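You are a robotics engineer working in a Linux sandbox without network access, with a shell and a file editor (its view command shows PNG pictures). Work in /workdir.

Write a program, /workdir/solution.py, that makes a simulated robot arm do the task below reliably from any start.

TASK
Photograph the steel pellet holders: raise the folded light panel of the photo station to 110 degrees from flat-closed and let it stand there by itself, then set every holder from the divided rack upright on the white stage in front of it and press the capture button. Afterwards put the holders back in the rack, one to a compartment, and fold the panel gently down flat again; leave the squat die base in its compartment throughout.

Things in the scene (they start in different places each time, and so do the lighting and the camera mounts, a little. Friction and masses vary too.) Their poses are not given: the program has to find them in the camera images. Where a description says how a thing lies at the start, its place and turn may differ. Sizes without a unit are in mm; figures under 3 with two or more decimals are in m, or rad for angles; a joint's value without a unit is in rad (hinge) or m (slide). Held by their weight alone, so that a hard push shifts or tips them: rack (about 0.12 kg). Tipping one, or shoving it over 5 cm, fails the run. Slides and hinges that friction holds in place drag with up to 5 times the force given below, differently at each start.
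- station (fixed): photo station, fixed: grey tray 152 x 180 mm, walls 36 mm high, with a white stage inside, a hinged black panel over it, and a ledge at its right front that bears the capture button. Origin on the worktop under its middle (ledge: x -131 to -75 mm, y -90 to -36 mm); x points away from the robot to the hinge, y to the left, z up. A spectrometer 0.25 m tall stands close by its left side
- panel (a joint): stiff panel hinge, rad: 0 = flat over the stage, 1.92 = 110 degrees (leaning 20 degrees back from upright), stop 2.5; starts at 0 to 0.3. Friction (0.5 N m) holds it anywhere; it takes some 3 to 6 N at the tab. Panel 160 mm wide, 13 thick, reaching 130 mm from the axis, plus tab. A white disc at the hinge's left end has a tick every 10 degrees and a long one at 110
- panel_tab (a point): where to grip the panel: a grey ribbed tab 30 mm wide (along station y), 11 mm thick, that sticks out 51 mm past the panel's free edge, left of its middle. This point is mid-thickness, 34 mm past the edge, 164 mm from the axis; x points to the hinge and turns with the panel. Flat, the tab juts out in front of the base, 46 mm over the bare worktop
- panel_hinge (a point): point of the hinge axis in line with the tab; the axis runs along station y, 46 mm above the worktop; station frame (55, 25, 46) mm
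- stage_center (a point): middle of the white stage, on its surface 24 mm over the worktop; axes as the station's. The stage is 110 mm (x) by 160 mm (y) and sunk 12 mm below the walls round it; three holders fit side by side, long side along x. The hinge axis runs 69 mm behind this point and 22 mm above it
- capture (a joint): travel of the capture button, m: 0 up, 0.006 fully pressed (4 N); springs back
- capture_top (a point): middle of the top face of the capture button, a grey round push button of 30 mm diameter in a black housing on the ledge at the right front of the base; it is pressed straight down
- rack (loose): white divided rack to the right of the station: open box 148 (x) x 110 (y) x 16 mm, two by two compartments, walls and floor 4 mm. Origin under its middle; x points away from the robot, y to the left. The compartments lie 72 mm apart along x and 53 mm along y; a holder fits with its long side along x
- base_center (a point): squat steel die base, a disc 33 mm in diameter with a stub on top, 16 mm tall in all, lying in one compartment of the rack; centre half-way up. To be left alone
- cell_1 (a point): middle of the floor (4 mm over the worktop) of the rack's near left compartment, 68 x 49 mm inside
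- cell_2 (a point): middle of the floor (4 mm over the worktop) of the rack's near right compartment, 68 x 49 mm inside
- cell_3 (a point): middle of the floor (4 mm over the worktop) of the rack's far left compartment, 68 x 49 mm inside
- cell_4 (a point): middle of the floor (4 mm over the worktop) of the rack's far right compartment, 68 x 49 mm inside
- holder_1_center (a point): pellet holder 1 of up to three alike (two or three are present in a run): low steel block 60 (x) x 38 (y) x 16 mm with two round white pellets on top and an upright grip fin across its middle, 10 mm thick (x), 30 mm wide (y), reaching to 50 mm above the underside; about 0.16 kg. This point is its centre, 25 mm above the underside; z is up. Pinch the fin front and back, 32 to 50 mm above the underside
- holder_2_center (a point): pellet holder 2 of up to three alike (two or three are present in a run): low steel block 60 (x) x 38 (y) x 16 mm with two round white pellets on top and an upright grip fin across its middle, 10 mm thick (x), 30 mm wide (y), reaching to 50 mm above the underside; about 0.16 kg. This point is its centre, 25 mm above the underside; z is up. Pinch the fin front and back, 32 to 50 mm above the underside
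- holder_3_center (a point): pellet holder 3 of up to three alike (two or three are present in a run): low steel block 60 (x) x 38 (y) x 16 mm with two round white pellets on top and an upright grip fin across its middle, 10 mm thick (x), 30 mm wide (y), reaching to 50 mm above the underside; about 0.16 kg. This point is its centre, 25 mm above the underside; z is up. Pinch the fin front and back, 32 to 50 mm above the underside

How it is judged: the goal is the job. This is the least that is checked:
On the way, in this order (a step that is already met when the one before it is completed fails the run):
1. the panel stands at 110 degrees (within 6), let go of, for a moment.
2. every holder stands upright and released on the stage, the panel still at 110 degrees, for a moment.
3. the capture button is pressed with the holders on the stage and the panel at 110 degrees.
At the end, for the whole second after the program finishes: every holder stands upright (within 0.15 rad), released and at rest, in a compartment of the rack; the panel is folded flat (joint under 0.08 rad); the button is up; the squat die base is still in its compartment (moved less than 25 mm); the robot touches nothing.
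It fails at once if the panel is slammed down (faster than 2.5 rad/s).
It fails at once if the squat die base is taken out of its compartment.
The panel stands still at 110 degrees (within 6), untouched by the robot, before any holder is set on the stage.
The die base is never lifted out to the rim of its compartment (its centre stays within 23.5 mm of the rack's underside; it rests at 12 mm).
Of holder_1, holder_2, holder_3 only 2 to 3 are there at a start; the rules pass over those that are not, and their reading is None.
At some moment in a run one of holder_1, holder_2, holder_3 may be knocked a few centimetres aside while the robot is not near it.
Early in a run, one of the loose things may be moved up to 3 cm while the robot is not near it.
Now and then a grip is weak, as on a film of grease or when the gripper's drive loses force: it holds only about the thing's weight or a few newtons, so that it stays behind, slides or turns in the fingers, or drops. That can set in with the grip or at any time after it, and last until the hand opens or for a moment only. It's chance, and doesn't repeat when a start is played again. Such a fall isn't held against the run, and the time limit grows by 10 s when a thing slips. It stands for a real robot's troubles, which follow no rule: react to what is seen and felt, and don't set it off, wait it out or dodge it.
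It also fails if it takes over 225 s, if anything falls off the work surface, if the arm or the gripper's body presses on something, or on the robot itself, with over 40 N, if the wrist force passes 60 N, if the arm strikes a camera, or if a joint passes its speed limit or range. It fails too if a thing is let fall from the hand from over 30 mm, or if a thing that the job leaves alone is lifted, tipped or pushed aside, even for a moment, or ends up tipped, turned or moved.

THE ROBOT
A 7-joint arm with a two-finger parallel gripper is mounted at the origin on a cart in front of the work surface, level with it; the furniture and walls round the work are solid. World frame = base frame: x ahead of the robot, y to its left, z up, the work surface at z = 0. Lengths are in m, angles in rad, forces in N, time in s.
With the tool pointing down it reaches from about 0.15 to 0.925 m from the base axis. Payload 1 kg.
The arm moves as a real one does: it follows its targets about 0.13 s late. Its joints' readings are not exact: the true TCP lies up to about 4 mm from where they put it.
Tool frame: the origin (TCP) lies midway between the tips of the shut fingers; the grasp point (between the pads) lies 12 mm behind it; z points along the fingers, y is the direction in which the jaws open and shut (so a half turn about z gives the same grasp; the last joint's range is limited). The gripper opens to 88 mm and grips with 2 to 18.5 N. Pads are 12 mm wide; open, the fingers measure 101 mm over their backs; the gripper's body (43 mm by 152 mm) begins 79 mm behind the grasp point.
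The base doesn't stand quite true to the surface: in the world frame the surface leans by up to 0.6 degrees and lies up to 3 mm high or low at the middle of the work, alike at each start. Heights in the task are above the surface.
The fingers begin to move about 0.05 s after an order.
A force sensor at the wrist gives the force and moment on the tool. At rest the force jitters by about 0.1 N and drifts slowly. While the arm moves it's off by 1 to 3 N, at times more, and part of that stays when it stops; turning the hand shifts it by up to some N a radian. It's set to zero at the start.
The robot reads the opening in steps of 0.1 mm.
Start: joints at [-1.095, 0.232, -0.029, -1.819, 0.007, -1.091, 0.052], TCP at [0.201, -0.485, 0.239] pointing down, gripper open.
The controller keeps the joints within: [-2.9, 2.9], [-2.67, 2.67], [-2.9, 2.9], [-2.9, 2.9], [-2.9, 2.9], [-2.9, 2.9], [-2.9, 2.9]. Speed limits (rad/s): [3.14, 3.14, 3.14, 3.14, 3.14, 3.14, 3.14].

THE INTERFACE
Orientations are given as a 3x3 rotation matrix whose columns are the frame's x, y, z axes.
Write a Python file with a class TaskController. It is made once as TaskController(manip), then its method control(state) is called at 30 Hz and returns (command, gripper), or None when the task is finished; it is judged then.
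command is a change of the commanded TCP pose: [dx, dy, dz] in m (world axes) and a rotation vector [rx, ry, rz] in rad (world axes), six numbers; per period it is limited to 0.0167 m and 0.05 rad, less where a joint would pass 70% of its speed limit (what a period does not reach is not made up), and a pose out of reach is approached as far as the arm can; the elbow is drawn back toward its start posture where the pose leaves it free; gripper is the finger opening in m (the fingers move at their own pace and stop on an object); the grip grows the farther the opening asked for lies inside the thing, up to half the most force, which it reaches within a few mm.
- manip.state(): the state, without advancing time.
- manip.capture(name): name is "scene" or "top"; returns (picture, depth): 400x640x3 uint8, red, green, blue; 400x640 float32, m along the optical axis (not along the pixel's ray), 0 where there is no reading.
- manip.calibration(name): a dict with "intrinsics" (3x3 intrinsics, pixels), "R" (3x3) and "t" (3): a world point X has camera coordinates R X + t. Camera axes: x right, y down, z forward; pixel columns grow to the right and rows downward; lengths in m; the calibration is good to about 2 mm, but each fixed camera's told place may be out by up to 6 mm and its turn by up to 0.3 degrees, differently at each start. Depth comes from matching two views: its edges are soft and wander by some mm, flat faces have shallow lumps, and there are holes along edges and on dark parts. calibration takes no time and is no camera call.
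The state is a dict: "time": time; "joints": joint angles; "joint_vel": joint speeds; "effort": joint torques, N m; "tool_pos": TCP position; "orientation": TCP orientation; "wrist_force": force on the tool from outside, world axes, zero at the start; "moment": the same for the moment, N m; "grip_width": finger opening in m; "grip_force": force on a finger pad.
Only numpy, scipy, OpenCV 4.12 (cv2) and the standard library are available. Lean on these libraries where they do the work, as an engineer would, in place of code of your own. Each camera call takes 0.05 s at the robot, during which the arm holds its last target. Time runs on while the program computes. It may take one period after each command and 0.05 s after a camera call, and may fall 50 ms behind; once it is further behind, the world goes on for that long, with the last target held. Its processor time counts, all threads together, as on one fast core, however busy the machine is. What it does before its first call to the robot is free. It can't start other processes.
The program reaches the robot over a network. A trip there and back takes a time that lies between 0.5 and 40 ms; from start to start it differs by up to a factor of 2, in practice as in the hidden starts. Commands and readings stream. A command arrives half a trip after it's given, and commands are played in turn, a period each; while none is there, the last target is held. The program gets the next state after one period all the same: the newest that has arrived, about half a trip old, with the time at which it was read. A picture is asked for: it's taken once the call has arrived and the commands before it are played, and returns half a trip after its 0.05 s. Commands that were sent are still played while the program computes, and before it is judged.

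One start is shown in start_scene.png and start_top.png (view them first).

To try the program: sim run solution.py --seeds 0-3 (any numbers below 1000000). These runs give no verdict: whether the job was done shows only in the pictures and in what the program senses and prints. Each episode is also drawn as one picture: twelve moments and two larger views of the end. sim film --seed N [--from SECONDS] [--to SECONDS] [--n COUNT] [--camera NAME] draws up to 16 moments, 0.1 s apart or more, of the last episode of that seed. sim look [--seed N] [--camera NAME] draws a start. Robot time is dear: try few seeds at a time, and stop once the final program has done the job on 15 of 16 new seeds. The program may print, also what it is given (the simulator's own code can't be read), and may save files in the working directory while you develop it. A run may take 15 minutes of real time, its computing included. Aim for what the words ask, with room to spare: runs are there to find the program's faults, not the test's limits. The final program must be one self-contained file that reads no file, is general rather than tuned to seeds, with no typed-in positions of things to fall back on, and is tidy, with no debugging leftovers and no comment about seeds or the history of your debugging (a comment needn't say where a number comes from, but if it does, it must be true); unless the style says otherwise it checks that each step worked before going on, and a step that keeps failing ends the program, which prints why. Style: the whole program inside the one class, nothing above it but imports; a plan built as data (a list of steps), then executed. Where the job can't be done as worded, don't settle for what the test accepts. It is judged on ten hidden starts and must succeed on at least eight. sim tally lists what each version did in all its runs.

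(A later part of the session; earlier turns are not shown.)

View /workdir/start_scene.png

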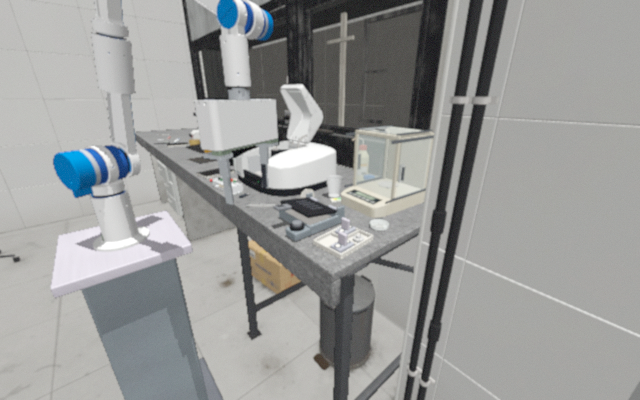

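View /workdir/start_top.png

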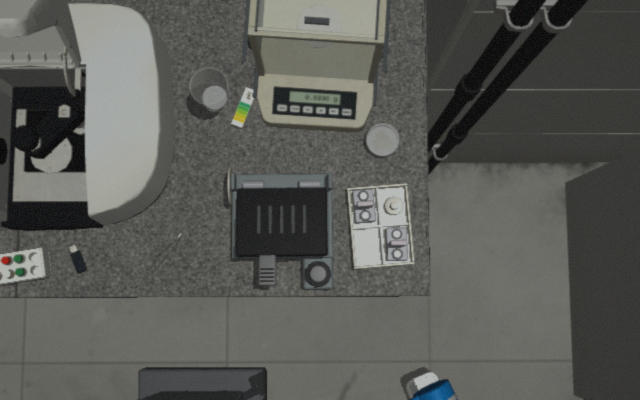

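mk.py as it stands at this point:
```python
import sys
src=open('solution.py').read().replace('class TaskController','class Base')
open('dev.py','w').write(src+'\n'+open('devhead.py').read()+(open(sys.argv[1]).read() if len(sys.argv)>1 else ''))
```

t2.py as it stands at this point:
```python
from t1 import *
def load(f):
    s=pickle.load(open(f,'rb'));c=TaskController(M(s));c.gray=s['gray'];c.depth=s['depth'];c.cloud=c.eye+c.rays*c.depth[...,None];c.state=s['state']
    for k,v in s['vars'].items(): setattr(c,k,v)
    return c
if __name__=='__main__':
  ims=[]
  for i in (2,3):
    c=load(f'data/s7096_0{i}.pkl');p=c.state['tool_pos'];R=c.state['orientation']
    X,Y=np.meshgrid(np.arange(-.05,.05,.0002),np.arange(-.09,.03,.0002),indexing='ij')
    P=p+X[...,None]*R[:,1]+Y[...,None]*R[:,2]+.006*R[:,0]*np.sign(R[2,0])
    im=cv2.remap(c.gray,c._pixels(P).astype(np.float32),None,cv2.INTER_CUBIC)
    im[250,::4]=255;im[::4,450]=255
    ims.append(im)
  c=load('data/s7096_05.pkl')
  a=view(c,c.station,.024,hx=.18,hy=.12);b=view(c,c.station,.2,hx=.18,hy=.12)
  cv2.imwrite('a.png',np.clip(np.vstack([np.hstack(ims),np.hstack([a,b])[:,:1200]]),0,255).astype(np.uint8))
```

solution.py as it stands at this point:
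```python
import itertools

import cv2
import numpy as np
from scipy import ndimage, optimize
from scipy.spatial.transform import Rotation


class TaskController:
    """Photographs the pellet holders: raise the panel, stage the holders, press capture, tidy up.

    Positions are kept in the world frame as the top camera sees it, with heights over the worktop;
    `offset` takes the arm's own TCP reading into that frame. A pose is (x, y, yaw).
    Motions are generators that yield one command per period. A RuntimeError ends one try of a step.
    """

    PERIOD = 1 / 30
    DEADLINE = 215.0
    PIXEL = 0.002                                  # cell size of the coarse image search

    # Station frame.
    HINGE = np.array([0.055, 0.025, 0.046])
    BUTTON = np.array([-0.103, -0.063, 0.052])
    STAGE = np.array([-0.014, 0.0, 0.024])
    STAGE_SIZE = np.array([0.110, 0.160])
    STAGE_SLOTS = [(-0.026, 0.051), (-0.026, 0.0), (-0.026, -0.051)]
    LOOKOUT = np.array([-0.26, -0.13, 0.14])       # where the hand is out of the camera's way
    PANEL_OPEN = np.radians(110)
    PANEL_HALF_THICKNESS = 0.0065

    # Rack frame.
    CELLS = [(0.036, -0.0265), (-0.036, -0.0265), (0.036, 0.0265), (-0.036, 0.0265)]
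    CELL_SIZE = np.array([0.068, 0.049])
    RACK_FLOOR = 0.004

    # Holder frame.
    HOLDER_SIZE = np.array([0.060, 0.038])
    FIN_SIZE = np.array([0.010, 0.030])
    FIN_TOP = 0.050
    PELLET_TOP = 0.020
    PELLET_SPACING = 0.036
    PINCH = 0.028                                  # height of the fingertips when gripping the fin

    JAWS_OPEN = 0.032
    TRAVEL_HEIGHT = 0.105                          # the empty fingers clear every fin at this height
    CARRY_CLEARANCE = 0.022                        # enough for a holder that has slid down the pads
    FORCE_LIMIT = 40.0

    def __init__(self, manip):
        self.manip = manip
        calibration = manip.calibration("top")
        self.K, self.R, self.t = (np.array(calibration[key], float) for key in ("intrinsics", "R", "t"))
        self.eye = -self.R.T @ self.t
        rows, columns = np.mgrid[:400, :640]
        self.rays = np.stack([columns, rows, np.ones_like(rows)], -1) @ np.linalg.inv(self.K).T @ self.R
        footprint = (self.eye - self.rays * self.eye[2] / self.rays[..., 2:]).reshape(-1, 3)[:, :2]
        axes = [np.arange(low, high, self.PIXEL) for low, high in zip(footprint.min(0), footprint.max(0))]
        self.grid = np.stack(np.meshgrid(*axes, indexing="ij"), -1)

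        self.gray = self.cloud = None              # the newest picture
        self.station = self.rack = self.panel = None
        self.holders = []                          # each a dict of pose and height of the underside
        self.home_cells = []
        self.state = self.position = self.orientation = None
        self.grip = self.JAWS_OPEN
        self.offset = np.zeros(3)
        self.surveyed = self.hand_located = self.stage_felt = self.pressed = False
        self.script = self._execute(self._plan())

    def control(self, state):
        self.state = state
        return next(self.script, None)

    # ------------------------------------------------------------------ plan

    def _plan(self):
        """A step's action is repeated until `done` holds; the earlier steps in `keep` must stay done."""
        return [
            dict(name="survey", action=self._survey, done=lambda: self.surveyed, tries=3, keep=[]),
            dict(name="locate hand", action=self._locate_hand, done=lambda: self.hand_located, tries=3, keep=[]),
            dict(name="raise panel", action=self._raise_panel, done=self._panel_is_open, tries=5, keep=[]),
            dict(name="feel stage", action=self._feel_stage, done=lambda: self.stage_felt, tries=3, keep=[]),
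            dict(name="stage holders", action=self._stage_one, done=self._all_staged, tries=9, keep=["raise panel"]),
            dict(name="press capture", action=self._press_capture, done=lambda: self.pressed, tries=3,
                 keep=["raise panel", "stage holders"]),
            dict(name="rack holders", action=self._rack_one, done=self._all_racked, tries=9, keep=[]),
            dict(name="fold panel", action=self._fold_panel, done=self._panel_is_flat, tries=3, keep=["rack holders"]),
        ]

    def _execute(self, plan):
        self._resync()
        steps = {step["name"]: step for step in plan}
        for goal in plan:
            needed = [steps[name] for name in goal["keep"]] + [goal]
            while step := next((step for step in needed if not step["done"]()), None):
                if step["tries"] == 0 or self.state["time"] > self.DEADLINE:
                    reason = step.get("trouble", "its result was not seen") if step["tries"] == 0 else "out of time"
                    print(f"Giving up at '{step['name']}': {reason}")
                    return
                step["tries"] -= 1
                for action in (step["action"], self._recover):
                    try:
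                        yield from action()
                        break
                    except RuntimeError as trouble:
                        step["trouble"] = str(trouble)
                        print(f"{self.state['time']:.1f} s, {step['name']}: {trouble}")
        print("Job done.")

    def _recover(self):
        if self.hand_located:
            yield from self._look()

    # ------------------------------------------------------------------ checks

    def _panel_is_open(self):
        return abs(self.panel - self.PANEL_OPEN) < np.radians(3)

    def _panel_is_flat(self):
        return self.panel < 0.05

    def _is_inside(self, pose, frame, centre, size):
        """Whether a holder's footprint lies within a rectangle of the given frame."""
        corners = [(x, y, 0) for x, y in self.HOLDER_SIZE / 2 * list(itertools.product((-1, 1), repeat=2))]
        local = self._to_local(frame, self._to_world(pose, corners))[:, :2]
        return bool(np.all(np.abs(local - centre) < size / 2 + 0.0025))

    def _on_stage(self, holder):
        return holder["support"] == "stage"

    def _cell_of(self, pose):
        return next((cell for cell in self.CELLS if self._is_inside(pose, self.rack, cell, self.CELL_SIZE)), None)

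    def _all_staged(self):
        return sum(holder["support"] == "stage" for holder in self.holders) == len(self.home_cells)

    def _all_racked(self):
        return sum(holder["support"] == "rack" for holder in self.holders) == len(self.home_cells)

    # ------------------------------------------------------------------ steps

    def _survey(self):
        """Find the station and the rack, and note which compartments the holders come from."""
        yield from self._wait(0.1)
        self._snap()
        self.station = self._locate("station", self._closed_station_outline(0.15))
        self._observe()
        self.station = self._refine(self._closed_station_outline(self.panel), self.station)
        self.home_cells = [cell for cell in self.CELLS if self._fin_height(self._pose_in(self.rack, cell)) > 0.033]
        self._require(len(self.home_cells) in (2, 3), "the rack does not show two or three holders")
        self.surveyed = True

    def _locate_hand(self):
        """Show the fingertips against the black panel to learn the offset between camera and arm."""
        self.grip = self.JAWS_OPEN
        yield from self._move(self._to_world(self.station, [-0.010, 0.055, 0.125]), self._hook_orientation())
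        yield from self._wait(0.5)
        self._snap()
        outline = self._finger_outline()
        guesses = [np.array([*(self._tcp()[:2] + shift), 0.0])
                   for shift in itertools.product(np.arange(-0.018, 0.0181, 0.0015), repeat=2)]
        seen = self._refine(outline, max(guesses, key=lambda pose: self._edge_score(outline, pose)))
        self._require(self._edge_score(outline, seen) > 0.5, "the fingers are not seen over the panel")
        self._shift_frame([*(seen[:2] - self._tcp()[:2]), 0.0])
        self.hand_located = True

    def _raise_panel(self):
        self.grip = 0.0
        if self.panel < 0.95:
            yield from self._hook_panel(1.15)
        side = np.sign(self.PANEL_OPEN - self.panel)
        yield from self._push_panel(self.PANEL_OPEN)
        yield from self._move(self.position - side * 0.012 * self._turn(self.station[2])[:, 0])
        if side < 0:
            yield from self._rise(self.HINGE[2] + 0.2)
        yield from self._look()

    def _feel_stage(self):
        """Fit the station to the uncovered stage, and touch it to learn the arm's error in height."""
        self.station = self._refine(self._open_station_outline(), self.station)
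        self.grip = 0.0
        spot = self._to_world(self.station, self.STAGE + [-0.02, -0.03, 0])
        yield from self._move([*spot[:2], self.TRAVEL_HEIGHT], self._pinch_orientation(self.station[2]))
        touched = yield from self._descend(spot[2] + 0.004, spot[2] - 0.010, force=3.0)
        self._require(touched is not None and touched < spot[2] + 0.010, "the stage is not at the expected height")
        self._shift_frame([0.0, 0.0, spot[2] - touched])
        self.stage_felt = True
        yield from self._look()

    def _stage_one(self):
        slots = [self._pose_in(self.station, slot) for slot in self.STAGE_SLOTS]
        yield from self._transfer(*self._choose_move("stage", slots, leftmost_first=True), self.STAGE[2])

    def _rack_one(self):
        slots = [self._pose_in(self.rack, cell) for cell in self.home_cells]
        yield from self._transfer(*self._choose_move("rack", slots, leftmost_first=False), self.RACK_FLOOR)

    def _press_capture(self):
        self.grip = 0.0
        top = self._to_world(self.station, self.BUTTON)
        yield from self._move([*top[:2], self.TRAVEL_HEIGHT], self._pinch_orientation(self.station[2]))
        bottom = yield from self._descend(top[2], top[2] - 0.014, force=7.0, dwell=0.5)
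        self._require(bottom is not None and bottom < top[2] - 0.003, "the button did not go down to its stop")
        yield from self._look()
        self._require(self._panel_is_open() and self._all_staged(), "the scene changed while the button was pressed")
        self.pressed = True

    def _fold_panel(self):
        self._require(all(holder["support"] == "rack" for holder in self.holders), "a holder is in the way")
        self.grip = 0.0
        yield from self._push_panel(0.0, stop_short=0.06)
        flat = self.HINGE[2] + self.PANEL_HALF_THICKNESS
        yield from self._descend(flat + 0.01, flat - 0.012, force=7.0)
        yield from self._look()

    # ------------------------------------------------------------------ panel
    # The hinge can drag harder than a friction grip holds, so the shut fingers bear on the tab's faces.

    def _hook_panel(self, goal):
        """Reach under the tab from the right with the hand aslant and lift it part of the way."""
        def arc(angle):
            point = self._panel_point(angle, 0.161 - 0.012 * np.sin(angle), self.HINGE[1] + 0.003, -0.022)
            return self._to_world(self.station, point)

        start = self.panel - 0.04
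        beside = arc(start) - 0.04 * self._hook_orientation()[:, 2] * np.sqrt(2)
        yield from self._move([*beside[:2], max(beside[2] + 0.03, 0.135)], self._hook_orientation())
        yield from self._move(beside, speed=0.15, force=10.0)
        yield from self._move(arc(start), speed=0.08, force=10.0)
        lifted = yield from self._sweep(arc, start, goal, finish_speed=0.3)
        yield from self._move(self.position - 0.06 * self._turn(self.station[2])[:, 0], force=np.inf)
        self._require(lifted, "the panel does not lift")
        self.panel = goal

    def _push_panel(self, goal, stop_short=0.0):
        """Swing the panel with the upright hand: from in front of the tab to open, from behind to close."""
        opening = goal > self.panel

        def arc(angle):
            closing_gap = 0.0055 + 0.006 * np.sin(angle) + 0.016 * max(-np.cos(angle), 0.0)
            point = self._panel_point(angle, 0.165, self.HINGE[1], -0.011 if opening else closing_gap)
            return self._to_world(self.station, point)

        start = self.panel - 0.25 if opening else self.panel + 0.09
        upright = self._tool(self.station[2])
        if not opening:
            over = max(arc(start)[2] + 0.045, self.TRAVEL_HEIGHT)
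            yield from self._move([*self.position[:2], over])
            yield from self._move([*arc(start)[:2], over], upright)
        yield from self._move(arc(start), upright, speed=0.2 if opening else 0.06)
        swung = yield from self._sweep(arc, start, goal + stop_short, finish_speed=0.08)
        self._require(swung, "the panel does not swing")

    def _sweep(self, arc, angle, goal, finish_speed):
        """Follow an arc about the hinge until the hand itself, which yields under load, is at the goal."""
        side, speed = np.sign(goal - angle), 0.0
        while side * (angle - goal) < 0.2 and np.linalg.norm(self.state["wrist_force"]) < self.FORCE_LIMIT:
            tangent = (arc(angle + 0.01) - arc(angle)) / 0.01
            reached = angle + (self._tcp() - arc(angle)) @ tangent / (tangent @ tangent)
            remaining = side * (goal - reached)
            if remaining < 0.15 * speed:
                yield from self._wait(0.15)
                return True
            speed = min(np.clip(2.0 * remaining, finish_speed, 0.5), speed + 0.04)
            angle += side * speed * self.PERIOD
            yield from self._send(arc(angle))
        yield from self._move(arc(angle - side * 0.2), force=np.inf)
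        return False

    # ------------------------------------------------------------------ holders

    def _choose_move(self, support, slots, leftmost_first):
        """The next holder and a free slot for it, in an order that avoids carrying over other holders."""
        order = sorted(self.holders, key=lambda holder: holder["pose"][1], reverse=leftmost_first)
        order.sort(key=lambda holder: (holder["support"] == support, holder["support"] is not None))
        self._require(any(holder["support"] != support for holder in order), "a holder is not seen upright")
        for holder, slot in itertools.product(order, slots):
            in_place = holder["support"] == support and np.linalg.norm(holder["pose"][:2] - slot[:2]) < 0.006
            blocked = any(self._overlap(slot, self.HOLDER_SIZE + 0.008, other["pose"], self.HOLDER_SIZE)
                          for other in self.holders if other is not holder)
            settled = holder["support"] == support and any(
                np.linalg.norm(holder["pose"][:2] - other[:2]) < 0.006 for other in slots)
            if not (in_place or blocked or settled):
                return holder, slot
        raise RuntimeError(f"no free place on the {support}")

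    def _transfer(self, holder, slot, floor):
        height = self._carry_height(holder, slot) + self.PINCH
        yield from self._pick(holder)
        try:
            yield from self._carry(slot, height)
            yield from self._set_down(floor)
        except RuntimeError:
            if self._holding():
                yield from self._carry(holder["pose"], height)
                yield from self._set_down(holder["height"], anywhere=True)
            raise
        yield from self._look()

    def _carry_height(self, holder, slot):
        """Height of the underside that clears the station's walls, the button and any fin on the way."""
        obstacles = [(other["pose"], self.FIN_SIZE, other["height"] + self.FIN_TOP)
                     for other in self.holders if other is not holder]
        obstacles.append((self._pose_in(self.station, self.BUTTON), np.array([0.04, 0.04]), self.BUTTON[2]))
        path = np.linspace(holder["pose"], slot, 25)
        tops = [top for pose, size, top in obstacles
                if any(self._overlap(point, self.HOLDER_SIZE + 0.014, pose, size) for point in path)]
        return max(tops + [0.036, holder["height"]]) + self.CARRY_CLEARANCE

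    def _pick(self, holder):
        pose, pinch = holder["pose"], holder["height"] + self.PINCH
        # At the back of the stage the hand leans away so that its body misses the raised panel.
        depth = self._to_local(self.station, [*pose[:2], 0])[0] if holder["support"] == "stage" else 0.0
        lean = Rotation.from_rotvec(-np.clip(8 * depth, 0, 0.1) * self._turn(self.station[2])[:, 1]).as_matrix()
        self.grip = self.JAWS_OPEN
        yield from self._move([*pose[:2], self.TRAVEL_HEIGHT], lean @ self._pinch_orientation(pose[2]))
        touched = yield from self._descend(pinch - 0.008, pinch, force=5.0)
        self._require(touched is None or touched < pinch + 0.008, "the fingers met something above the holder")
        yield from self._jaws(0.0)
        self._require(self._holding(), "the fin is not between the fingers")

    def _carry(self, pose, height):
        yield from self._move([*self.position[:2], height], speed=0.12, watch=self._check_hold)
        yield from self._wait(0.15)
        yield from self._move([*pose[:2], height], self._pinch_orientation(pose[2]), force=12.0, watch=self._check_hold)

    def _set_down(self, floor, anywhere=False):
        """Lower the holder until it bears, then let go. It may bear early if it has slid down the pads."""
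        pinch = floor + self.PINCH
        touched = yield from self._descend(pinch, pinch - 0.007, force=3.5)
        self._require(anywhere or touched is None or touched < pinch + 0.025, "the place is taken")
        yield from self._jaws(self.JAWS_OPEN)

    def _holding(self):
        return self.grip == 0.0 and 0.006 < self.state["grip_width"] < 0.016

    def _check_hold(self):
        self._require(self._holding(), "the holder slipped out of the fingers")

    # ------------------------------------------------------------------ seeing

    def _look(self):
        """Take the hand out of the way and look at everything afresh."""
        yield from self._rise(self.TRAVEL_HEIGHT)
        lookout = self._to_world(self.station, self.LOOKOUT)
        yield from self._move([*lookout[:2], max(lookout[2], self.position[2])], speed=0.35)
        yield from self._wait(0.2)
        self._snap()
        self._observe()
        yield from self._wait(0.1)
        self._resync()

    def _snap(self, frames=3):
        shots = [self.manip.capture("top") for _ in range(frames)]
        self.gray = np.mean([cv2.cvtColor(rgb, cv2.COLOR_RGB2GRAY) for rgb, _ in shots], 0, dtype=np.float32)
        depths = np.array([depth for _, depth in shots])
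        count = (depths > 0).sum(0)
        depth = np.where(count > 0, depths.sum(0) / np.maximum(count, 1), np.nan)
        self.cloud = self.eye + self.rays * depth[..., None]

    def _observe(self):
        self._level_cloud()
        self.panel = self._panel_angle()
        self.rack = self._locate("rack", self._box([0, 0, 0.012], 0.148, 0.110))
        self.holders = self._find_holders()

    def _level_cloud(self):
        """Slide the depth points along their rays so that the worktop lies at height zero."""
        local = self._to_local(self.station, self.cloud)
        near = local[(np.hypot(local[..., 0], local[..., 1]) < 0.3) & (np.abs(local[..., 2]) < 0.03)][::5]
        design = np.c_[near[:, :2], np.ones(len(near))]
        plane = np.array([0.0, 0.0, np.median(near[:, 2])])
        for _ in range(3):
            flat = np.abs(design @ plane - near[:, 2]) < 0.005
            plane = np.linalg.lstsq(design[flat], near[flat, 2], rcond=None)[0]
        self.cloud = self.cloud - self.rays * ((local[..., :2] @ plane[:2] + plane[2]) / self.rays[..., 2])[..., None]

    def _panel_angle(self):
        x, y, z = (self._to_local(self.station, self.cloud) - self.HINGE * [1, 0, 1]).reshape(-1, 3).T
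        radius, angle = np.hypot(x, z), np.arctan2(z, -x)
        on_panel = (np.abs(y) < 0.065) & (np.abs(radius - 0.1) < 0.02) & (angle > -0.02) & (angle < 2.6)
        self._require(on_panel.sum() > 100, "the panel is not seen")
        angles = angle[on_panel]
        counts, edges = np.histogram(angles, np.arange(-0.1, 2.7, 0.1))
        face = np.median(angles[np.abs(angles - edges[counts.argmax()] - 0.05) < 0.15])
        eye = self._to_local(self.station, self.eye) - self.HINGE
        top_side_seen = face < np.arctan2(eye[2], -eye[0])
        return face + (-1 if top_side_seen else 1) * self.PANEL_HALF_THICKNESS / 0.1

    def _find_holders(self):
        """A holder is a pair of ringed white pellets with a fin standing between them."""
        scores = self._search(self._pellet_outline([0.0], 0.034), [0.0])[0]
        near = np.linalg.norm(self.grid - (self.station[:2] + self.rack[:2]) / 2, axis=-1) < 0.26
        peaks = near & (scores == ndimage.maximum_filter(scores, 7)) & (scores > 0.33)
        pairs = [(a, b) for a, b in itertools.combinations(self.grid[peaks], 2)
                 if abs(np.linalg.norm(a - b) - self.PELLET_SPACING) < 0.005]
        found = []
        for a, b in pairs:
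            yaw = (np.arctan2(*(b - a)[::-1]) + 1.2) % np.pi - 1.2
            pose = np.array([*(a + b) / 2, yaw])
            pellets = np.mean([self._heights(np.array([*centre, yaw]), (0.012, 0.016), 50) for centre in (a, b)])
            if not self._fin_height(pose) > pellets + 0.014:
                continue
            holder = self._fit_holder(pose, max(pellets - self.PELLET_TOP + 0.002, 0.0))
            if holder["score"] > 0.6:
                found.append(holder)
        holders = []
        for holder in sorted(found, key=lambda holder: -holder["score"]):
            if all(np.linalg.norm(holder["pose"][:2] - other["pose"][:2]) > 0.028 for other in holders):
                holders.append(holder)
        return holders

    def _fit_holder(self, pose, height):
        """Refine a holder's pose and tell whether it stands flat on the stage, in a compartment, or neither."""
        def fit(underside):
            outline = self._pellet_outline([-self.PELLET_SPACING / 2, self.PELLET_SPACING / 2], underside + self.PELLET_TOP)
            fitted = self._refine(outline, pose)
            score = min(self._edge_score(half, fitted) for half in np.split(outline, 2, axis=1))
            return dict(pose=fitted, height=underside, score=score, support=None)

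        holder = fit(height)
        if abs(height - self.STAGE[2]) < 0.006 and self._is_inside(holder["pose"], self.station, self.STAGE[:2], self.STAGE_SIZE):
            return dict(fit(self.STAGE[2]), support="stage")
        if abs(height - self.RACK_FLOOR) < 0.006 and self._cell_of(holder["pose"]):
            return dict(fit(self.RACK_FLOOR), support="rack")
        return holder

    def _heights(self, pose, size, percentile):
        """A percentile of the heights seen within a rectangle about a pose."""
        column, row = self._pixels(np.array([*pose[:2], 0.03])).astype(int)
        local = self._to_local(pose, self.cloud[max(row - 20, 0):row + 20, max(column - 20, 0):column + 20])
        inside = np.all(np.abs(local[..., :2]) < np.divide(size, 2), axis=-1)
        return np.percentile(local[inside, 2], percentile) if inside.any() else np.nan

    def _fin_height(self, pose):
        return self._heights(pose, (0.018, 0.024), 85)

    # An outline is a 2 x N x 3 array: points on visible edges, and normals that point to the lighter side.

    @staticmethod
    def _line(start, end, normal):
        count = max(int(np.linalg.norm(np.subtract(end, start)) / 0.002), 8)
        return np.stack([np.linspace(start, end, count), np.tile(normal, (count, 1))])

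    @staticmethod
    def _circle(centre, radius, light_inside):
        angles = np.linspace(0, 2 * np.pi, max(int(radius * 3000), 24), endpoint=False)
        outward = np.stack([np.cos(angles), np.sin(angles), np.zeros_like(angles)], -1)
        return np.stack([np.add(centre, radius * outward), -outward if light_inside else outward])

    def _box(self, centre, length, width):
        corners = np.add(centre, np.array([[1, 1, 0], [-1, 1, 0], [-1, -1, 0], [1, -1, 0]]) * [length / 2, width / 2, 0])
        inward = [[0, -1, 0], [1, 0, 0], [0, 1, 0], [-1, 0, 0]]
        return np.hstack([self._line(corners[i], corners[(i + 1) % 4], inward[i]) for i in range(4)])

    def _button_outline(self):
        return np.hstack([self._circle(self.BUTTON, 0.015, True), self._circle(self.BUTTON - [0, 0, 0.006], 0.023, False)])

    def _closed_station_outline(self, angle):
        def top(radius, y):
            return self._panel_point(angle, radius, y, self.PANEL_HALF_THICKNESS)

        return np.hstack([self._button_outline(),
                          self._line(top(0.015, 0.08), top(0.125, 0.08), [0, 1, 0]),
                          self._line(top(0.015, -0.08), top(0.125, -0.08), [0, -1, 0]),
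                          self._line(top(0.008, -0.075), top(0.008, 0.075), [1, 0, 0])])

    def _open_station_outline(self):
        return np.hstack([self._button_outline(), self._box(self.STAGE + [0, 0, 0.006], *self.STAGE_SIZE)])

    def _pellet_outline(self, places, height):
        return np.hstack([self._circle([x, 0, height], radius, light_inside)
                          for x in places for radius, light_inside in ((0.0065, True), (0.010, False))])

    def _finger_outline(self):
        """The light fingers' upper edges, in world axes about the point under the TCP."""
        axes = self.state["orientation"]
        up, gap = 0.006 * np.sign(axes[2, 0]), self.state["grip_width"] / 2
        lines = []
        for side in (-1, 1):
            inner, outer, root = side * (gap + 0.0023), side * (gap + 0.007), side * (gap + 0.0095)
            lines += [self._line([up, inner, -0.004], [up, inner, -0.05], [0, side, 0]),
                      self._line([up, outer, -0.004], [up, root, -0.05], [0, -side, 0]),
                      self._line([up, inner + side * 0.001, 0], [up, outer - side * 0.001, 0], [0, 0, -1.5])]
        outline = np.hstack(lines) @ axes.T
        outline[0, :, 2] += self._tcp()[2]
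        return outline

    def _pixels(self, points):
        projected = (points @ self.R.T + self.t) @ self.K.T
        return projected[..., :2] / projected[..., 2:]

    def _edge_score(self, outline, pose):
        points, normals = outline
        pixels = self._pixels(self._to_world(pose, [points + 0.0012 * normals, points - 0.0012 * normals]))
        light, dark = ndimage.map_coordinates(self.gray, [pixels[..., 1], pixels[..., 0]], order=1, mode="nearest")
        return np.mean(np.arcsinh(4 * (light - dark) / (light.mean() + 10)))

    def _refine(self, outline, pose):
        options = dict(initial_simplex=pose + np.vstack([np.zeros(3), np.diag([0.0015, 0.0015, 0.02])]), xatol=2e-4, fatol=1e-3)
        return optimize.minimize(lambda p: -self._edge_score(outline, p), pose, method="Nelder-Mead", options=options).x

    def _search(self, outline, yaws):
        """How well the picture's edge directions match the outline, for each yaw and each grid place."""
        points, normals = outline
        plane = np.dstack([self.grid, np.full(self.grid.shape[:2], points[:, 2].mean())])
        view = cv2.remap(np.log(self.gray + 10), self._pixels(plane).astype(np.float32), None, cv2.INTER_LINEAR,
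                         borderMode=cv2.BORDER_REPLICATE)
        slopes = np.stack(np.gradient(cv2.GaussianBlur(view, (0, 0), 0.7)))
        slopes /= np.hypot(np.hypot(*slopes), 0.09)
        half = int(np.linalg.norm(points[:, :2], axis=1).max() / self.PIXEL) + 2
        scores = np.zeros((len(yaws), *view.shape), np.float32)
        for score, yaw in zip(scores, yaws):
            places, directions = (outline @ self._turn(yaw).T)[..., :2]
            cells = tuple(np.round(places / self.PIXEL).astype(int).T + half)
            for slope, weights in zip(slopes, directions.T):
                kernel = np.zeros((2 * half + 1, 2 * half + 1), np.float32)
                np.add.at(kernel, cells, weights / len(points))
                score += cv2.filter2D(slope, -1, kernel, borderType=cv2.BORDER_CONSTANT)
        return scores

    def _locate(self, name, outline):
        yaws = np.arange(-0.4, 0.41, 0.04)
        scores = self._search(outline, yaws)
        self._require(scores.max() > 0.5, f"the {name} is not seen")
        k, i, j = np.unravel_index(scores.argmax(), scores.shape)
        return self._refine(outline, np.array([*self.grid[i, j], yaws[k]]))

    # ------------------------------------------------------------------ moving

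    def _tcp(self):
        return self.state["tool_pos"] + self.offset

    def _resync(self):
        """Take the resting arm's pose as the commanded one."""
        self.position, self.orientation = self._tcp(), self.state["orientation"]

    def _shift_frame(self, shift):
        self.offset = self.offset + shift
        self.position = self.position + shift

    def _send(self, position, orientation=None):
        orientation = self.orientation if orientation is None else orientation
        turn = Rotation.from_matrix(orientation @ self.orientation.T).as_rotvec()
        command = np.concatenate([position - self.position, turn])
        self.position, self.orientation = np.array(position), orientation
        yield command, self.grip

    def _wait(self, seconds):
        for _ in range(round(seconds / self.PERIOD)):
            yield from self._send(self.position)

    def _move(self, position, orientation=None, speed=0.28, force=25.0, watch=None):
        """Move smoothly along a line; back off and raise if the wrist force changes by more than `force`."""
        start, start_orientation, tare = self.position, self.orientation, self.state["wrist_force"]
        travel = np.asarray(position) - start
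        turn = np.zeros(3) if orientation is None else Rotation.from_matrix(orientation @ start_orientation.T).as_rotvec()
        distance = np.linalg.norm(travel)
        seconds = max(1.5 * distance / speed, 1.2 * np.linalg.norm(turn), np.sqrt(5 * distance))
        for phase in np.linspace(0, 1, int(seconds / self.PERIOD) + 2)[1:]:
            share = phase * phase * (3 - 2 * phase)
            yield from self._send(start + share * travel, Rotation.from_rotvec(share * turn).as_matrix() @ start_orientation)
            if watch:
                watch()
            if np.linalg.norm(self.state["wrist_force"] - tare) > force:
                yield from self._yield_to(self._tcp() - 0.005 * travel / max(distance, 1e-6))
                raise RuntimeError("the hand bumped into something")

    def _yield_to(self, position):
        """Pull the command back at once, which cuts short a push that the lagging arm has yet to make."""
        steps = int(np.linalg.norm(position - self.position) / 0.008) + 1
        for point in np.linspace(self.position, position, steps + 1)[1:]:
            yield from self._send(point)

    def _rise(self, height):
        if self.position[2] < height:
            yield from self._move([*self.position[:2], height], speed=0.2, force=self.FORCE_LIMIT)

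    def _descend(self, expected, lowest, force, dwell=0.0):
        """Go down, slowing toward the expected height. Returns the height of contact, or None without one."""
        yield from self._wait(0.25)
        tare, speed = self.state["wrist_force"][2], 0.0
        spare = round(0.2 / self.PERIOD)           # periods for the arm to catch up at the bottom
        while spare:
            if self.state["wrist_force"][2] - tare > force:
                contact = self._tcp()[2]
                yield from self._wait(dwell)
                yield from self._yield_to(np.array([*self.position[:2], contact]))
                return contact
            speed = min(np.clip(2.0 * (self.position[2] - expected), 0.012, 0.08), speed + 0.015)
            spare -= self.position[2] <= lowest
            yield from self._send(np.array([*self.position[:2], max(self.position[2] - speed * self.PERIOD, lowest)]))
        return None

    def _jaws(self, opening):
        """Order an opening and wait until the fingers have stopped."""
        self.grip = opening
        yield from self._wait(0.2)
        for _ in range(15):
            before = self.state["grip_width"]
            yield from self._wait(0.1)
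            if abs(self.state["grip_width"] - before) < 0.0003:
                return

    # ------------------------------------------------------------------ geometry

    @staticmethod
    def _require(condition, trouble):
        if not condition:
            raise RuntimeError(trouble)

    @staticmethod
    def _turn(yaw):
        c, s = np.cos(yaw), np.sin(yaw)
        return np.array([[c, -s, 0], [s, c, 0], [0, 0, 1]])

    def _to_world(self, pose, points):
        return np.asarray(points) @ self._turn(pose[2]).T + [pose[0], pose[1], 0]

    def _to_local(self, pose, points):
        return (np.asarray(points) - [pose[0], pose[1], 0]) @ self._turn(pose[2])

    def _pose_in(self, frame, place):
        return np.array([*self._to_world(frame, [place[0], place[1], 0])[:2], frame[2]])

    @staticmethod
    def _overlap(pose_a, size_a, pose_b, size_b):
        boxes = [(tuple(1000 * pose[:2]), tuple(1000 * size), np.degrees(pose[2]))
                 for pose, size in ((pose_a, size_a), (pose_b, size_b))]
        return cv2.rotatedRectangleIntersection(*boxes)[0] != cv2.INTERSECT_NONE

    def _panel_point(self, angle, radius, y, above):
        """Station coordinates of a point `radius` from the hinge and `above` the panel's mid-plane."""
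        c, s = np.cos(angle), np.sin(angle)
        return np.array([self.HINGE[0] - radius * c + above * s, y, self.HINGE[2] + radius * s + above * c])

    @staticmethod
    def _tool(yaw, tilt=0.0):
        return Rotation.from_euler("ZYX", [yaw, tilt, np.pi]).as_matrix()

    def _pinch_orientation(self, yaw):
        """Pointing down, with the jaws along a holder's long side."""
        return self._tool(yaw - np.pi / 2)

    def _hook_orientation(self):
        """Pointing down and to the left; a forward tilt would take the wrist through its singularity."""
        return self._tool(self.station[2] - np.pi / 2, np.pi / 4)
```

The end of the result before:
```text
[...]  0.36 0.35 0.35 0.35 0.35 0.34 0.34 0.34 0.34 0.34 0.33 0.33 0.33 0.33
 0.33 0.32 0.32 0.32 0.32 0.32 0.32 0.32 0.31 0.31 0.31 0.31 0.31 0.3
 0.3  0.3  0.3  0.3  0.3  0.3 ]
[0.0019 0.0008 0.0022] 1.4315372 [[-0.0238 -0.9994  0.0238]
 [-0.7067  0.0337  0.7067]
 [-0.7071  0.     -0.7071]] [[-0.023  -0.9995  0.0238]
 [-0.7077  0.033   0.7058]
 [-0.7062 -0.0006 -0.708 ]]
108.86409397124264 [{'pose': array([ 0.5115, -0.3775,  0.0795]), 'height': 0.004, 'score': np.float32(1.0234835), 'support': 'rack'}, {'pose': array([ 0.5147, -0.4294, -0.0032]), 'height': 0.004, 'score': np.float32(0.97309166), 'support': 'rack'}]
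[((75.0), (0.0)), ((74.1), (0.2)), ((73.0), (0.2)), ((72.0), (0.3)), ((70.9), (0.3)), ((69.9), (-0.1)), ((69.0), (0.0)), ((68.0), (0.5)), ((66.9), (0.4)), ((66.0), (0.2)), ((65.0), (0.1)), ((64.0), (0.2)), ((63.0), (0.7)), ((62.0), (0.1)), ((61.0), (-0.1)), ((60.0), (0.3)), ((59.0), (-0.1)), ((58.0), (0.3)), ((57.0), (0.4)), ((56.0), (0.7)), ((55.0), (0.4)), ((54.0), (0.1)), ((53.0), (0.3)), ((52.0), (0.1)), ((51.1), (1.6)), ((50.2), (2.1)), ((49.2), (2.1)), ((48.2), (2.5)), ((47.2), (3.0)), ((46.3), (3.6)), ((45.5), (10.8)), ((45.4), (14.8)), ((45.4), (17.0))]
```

```bash
cd /workdir; python3 - <<'E'
s=open('solution.py').read()
s=s.replace("PELLET_TOP = 0.020","PELLET_TOP = 0.017").replace("pellets - self.PELLET_TOP + 0.002","pellets - self.PELLET_TOP").replace("[0.0], 0.034)","[0.0], 0.031)").replace("(scores > 0.33)","(scores > 0.36)")
s=s.replace('''    def _on_stage(self, holder):
        return holder["support"] == "stage"

''','')
s=s.replace('''            in_place = holder["support"] == support and np.linalg.norm(holder["pose"][:2] - slot[:2]) < 0.006
''','').replace("(in_place or blocked or settled)","(blocked or settled)")
open('solution.py','w').write(s)
E
cat > log.py <<'E'
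    def P(s,*a): print('  %.1f'%s.state['time'],*a)
    def _observe(s):
        super()._observe()
        f=lambda fr,p:'(%.1f %.1f %.1fd)'%(*(s._to_local(fr,[*p[:2],0])[:2]*1e3),np.degrees(p[2]-fr[2]))
        s.P('look#%d panel %.1f rack'%(len(s.L['snaps']),np.degrees(s.panel)),f(s.station,s.rack),*['%s%s'%({'rack':'R','stage':'S',None:'??%.0f'%(h['height']*1e3)}[h['support']],f(s.rack if h['support']=='rack' else s.station,h['pose'])) for h in s.holders],'minscore %.2f'%min([h['score'] for h in s.holders]+[9]))
    def _shift_frame(s,d):
        super()._shift_frame(d);s.P('offset',(s.offset*1e3).round(1),'station',s.station.round(3))
    def _descend(s,e,l,force,**k):
        r=yield from super()._descend(e,l,force,**k)
        if force==3.5 and (r is None or abs(r-e)>.003) or force!=3.5 and force!=5 or force==5 and r is not None: s.P('descend',force,'contact',None if r is None else round((r-e)*1e3,1))
        return r
E
python3 mk.py log.py; sim run dev.py --seeds 1-2
```

```text
seed 1: ran (1.63 s, 0.05 s of it while the program computed)
  peaks (forces smoothed over 0.04 s; joint_speed as a share of its limit): {'wrist_N': 0.01, 'joint_speed': 0.0}
  printed:
    tag 4748
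    Traceback (most recent call last):
      File "/workdir/dev.py", line 660, in control
        try: r=super().control(st)
               ~~~~~~~~~~~~~~~^^^^
      File "/workdir/dev.py", line 72, in control
        return next(self.script, None)
      File "/workdir/dev.py", line 103, in _execute
        yield from action()
      File "/workdir/dev.py", line 142, in _survey
        self._snap()
        ~~~~~~~~~~^^
      File "/workdir/dev.py", line 654, in _snap
        s.L['snaps'].append(dict(gray=s.gray,depth=s.depth,state=s.state,top_cal=s.L['top_cal'],vars={k:v for k,v in vars(s).items() if k in('station','rack','offset')}))
                                                   ^^^^^^^
    AttributeError: 'TaskController' object has no attribute 'depth'
seed 2: ran (1.64 s, 0.05 s of it while the program computed)
  peaks (forces smoothed over 0.04 s; joint_speed as a share of its limit): {'wrist_N': 0.01, 'joint_speed': 0.0}
  printed:
    tag 2066
    Traceback (most recent call last):
      File "/workdir/dev.py", line 660, in control
        try: r=super().control(st)
               ~~~~~~~~~~~~~~~^^^^
      File "/workdir/dev.py", line 72, in control
        return next(self.script, None)
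      File "/workdir/dev.py", line 103, in _execute
        yield from action()
      File "/workdir/dev.py", line 142, in _survey
        self._snap()
        ~~~~~~~~~~^^
      File "/workdir/dev.py", line 654, in _snap
        s.L['snaps'].append(dict(gray=s.gray,depth=s.depth,state=s.state,top_cal=s.L['top_cal'],vars={k:v for k,v in vars(s).items() if k in('station','rack','offset')}))
                                                   ^^^^^^^
    AttributeError: 'TaskController' object has no attribute 'depth'
seed 1 drawn, picture: /workdir/pics/film_10_1.png
seed 2 drawn, picture: /workdir/pics/film_10_2.png
2 run
```

```bash
cd /workdir; sed -i 's/depth=s.depth/cloud=s.cloud.astype(np.float32)/' devhead.py; sed -i "s/c.depth=s\['depth'\];c.cloud=c.eye+c.rays\*c.depth\[...,None\]/c.cloud=s['cloud'] if 'cloud' in s else c.eye+c.rays*s['depth'][...,None]/" t2.py
python3 mk.py log.py; sim run dev.py --seeds 1-2
```

```text
seed 1: ran (30.6 s, 2.74 s of it while the program computed)
  peaks (forces smoothed over 0.04 s; joint_speed as a share of its limit): {'wrist_N': 17.54, 'joint_speed': 0.15}
  printed:
    tag 4748
      0.1 look#1 panel 4.4 rack (1.0 -186.0 7.5d) R(-33.3 27.6 3.0d) R(36.6 27.7 -2.3d) R(32.9 -26.0 -1.1d) minscore 0.88
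      4.1 offset [-6.3  6.5  0. ] station [ 0.521 -0.188 -0.055]
    6.5 s, raise panel: the hand bumped into something
      8.3 look#3 panel 1.5 rack (0.6 -186.3 7.5d) R(-33.3 27.6 3.0d) R(36.6 27.7 -2.3d) R(32.9 -26.0 -1.1d) minscore 0.88
    11.6 s, raise panel: the hand bumped into something
      13.3 look#4 panel -0.1 rack (0.6 -186.3 7.5d) R(-33.3 27.6 3.0d) R(32.9 -26.0 -1.1d) R(36.6 27.7 -2.3d) minscore 0.88
    16.6 s, raise panel: the hand bumped into something
      18.4 look#5 panel 0.5 rack (0.6 -186.3 7.5d) R(-33.3 27.6 3.0d) R(36.6 27.8 -2.2d) R(32.9 -25.9 -1.1d) minscore 0.88
    21.7 s, raise panel: the hand bumped into something
      23.5 look#6 panel 0.3 rack (0.6 -186.3 7.5d) R(-33.3 27.6 3.0d) R(32.9 -26.0 -1.1d) R(36.6 27.7 -2.3d) minscore 0.88
    26.8 s, raise panel: the hand bumped into something
      28.6 look#7 panel 1.1 rack (0.6 -186.3 7.5d) R(-33.3 27.6 3.0d) R(32.9 -26.0 -1.1d) R(36.6 27.7 -2.3d) minscore 0.88
    Giving up at 'raise panel': the hand bumped into something
seed 2: ran (108.22 s, 5.69 s of it while the program computed)
  peaks (forces smoothed over 0.04 s; joint_speed as a share of its limit): {'wrist_N': 16.97, 'joint_speed': 0.47}
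  printed:
    tag 2066
      0.1 look#1 panel 11.7 rack (-48.3 -194.5 6.2d) R(35.7 -26.2 -0.8d) R(36.7 27.9 1.1d) minscore 0.93
      4.2 offset [2.8 2.  0. ] station [ 0.553 -0.192 -0.065]
    6.5 s, raise panel: the hand bumped into something
      8.2 look#3 panel 9.4 rack (-48.1 -194.3 6.2d) R(35.7 -26.2 -0.8d) R(36.7 27.8 1.2d) minscore 0.93
    11.3 s, raise panel: the hand bumped into something
      13.0 look#4 panel 6.1 rack (-48.1 -194.3 6.2d) R(35.7 -26.2 -0.8d) R(36.7 27.8 1.2d) minscore 0.93
    16.2 s, raise panel: the hand bumped into something
      17.9 look#5 panel 2.9 rack (-48.1 -194.3 6.2d) R(35.7 -26.2 -0.9d) R(36.7 27.8 1.2d) minscore 0.93
    21.2 s, raise panel: the hand bumped into something
      23.1 look#6 panel -0.6 rack (-48.1 -194.2 6.2d) R(35.7 -26.2 -0.9d) R(36.7 27.8 1.1d) minscore 0.93
      37.4 look#7 panel 109.8 rack (-48.1 -194.3 6.2d) R(35.7 -26.2 -0.9d) R(36.7 27.8 1.2d) minscore 0.92
      42.7 descend 3.0 contact -4.6
      42.7 offset [2.8 2.  0.6] station [ 0.553 -0.192 -0.066]
      44.7 look#8 panel 109.6 rack (-49.6 -192.7 6.6d) R(31.7 -21.1 0.2d) R(37.4 27.0 1.4d) minscore 0.95
      55.5 look#9 panel 109.9 rack (-49.6 -192.7 6.6d) R(31.7 -21.1 0.2d) S(-26.0 50.2 -0.1d) minscore 0.94
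      66.0 look#10 panel 109.7 rack (-52.5 -191.3 6.6d) S(-26.2 -0.7 -0.2d) S(-26.0 50.2 -0.1d) minscore 0.94
      70.8 descend 7.0 contact -5.9
      72.5 look#11 panel 110.2 rack (-52.5 -191.3 6.6d) S(-26.2 -0.7 -0.2d) S(-26.0 50.2 -0.1d) minscore 0.94
      83.1 look#12 panel 109.9 rack (-52.5 -191.3 6.7d) S(-26.0 50.2 -0.1d) R(35.2 -26.5 0.1d) minscore 0.92
      93.7 look#13 panel 109.9 rack (-52.5 -191.3 6.6d) R(35.2 -26.5 0.1d) R(35.3 26.8 0.1d) minscore 0.91
      104.3 descend 7.0 contact -10.9
      106.1 look#14 panel -0.4 rack (-52.5 -191.3 6.6d) R(35.2 -26.5 0.2d) R(35.3 26.8 0.2d) minscore 0.91
    Job done.
seed 1 drawn, picture: /workdir/pics/film_12_1.png
seed 2 drawn, picture: /workdir/pics/film_12_2.png
2 run
```

```bash
cd /workdir; cat > t5.py <<'E'
import sys
from t2 import *
np.set_printoptions(precision=2,suppress=True)
L=pickle.load(open(f'data/r{sys.argv[1]}.pkl','rb'));c=TaskController(M(L));st=L['vars']['station'];off=L['vars']['offset']
n=int(sys.argv[4]) if len(sys.argv)>4 else 1
for s in [s for s in L['states'] if float(sys.argv[2])<s['time']<float(sys.argv[3])][::n]:
    print(round(s['time'],2),(c._to_local(st,s['tool_pos']+off)*1e3).round(1),(c._to_local(st,s['cmd'])*1e3).round(1),s['wrist_force'].round(1),s['moment'].round(2),round(s['grip_force'],1),round(s['grip_width']*1e3,1),s['grip'])
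E
python3 t5.py 4748 21.2 22; python3 t5.py 2066 6.1 6.8; sim film --seed 1 --from 21.3 --to 21.7 --n 2
```

```text
21.23 [-105.6  -10.7   57. ] [-105.6   -4.3   51.3] [-2.3 -2.5 -5.1] [-0.24  0.02 -0.01] 0.0 0.5 0.0
21.26 [-105.7   -9.9   56.1] [-105.6   -2.7   49.8] [-2.2 -1.8 -4.6] [-0.23 -0.   -0.01] 0.0 0.5 0.0
21.29 [-105.8   -9.    55. ] [-105.6   -1.1   48.1] [-1.6 -1.8 -4.4] [-0.23  0.02 -0.  ] 0.0 0.5 0.0
21.32 [-106.    -8.    53.8] [-105.6    0.7   46.4] [-2.2 -2.3 -4.6] [-0.24  0.01 -0.  ] 0.0 0.5 0.0
21.36 [-106.    -6.7   52.4] [-105.6    2.4   44.6] [-2.  -2.4 -4.6] [-0.23  0.02  0.01] 0.0 0.5 0.0
21.39 [-106.    -5.1   50.9] [-105.6    4.3   42.8] [-2.5 -2.5 -4.4] [-0.23  0.04 -0.01] 0.0 0.5 0.0
21.43 [-106.    -3.4   49.4] [-105.6    6.1   40.9] [-1.8 -2.4 -4.1] [-0.23 -0.   -0.01] 0.0 0.5 0.0
21.46 [-105.9   -1.6   47.7] [-105.6    8.    39.1] [-2.3 -2.  -4. ] [-0.22  0.03 -0.01] 0.0 0.5 0.0
21.49 [-105.9    0.3   46. ] [-105.6    9.9   37.2] [-2.3 -2.5 -5.1] [-0.22  0.01  0.  ] 0.0 0.5 0.0
21.52 [-105.8    2.2   44.2] [-105.6   11.7   35.3] [-2.6 -2.1 -4.6] [-0.23  0.01 -0.01] 0.0 0.5 0.0
21.56 [-105.8    4.2   42.4] [-105.6   13.6   33.5] [-2.4 -2.7 -4.4] [-0.22  0.02  0.01] 0.0 0.5 0.0
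21.59 [-105.7    5.3   40.6] [-105.6   15.3   31.7] [-3.3 -8.9  0.3] [-0.41  0.13  0.11] 3.2 0.5 0.0
21.62 [-105.5    5.5   39.2] [-105.6   10.9   35.4] [ -4.8 -11.7   4.7] [-0.12  0.29  0.3 ] 4.6 0.5 0.0
21.66 [-105.2    5.5   37.8] [-105.6    6.4   39. ] [ -5.2 -12.    6.5] [-0.13  0.35  0.37] 5.2 0.5 0.0
21.69 [-104.9    5.6   36.7] [-105.5    1.9   42.7] [ -5.3 -14.5   9.2] [-0.09  0.34  0.37] 6.3 0.5 0.0
21.73 [-104.7    5.5   35.8] [-105.5    1.9   43.3] [ -3.6 -10.3  -3.4] [-1.12  0.2   0.13] 2.4 0.5 0.0
21.76 [-104.7    5.6   35.7] [-105.5    1.9   45.1] [-2.  -7.3 -5.8] [-1.15  0.01 -0.08] 2.5 0.5 0.0
21.79 [-104.9    5.4   36.2] [-105.5    1.9   47.8] [  0.7  -3.3 -12.6] [-1.51 -0.23 -0.33] 3.3 0.5 0.0
21.82 [-105.1    5.2   37.5] [-105.5    1.9   51.4] [ 0.4 -5.5 -8. ] [-1.22 -0.21 -0.3 ] 1.9 0.5 0.0
21.86 [-105.9    4.9   39.5] [-105.5    1.9   55.7] [-2.2 -4.  -5.3] [-0.64  0.02 -0.03] 0.8 0.5 0.0
21.89 [-106.2    4.8   41.7] [-105.5    1.9   60.5] [-2.8 -3.9 -5.4] [-0.43  0.02 -0.01] 0.4 0.5 0.0
21.93 [-106.4    4.8   44.3] [-105.5    1.9   65.7] [-2.2 -3.2 -6. ] [-0.41  0.03 -0.01] 0.3 0.5 0.0
21.96 [-106.5    4.8   47.4] [-105.5    1.9   71.1] [-2.1 -2.4 -5.7] [-0.36  0.02  0.01] 0.2 0.5 0.0
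21.99 [-106.5    4.9   51.3] [-105.5    1.9   76.6] [-2.5 -2.5 -4.5] [-0.22  0.02 -0.01] 0.0 0.5 0.0
6.13 [-105.7   -6.1   83.9] [-105.6    4.2   74.1] [-0.7 -1.1 -1.1] [-0.21 -0.01  0.  ] 0.0 0.5 0.0
6.17 [-105.7   -4.4   82.3] [-105.6    6.1   72.2] [-0.6 -1.  -0.7] [-0.23  0.    0.01] 0.0 0.5 0.0
6.2 [-105.7   -2.7   80.7] [-105.6    7.9   70.4] [-0.1 -0.5 -1.5] [-0.2  -0.01 -0.  ] 0.0 0.5 0.0
6.23 [-105.6   -0.8   78.9] [-105.6    9.8   68.5] [-0.6 -1.2 -1.1] [-0.21 -0.01  0.  ] 0.0 0.5 0.0
6.27 [-105.6    1.1   77.2] [-105.6   11.7   66.6] [-0.4 -2.4 -1. ] [-0.2  -0.    0.03] 0.0 0.5 0.0
6.3 [-105.6    3.    75.3] [-105.6   13.5   64.8] [ 0.3 -1.2 -1.4] [-0.22 -0.01  0.01] 0.0 0.5 0.0
6.33 [-105.6    4.9   73.5] [-105.6   15.3   63. ] [-0.5 -0.5 -1.4] [-0.2  -0.02  0.01] 0.0 0.5 0.0
6.37 [-105.5    6.7   71.7] [-105.6   17.    61.3] [-1.3 -4.3  4. ] [-0.19  0.03  0.08] 3.1 0.5 0.0
6.4 [-105.7    6.7   69.9] [-105.6   12.4   65.2] [-4.4 -8.6  3.9] [-0.42  0.4   0.41] 3.7 0.5 0.0
6.43 [-106.     6.8   68.2] [-105.7    7.8   69. ] [ -4.9 -10.1   4.6] [-0.63  0.56  0.57] 4.7 0.5 0.0
6.47 [-106.3    6.9   66.3] [-105.7    3.2   72.9] [ -5.5 -11.5   4.7] [-0.95  0.62  0.62] 5.9 0.5 0.0
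6.5 [-106.5    6.9   65.4] [-105.7    3.2   73.4] [ -4.8 -12.3   3.3] [-0.98  0.44  0.43] 5.7 0.5 0.0
6.53 [-106.5    6.7   65.6] [-105.7    3.2   74.9] [-2.6 -8.8 -0.7] [-1.15  0.34  0.31] 3.9 0.5 0.0
6.57 [-106.6    6.4   66.4] [-105.7    3.2   77.2] [-0.3 -4.3 -5.4] [-1.14  0.05  0.01] 1.7 0.5 0.0
6.6 [-106.7    6.2   68.1] [-105.7    3.2   80.1] [-0.9 -3.1 -2.9] [-0.53 -0.01  0.01] 0.6 0.5 0.0
6.63 [-106.8    6.    70.1] [-105.7    3.2   83.5] [-1.3 -1.6 -1.6] [-0.23 -0.02  0.02] 0.0 0.5 0.0
6.67 [-106.7    5.7   72. ] [-105.7    3.2   87.1] [-1.2 -1.5 -2.1] [-0.23 -0.02  0.02] 0.0 0.5 0.0
6.7 [-106.5    5.5   74.1] [-105.7    3.2   90.8] [ 0.1 -0.4 -2.3] [-0.23 -0.   -0.  ] 0.0 0.5 0.0
6.73 [-106.4    5.4   76.7] [-105.7    3.2   94.4] [ 0.7 -0.5 -2.1] [-0.22 -0.03  0.  ] 0.0 0.5 0.0
6.77 [-106.2    5.3   79.7] [-105.7    3.2   97.8] [ 0.8 -0.3 -1.7] [-0.24 -0.01  0.01] 0.0 0.5 0.0
picture: /workdir/pics/part_0_1.png
```

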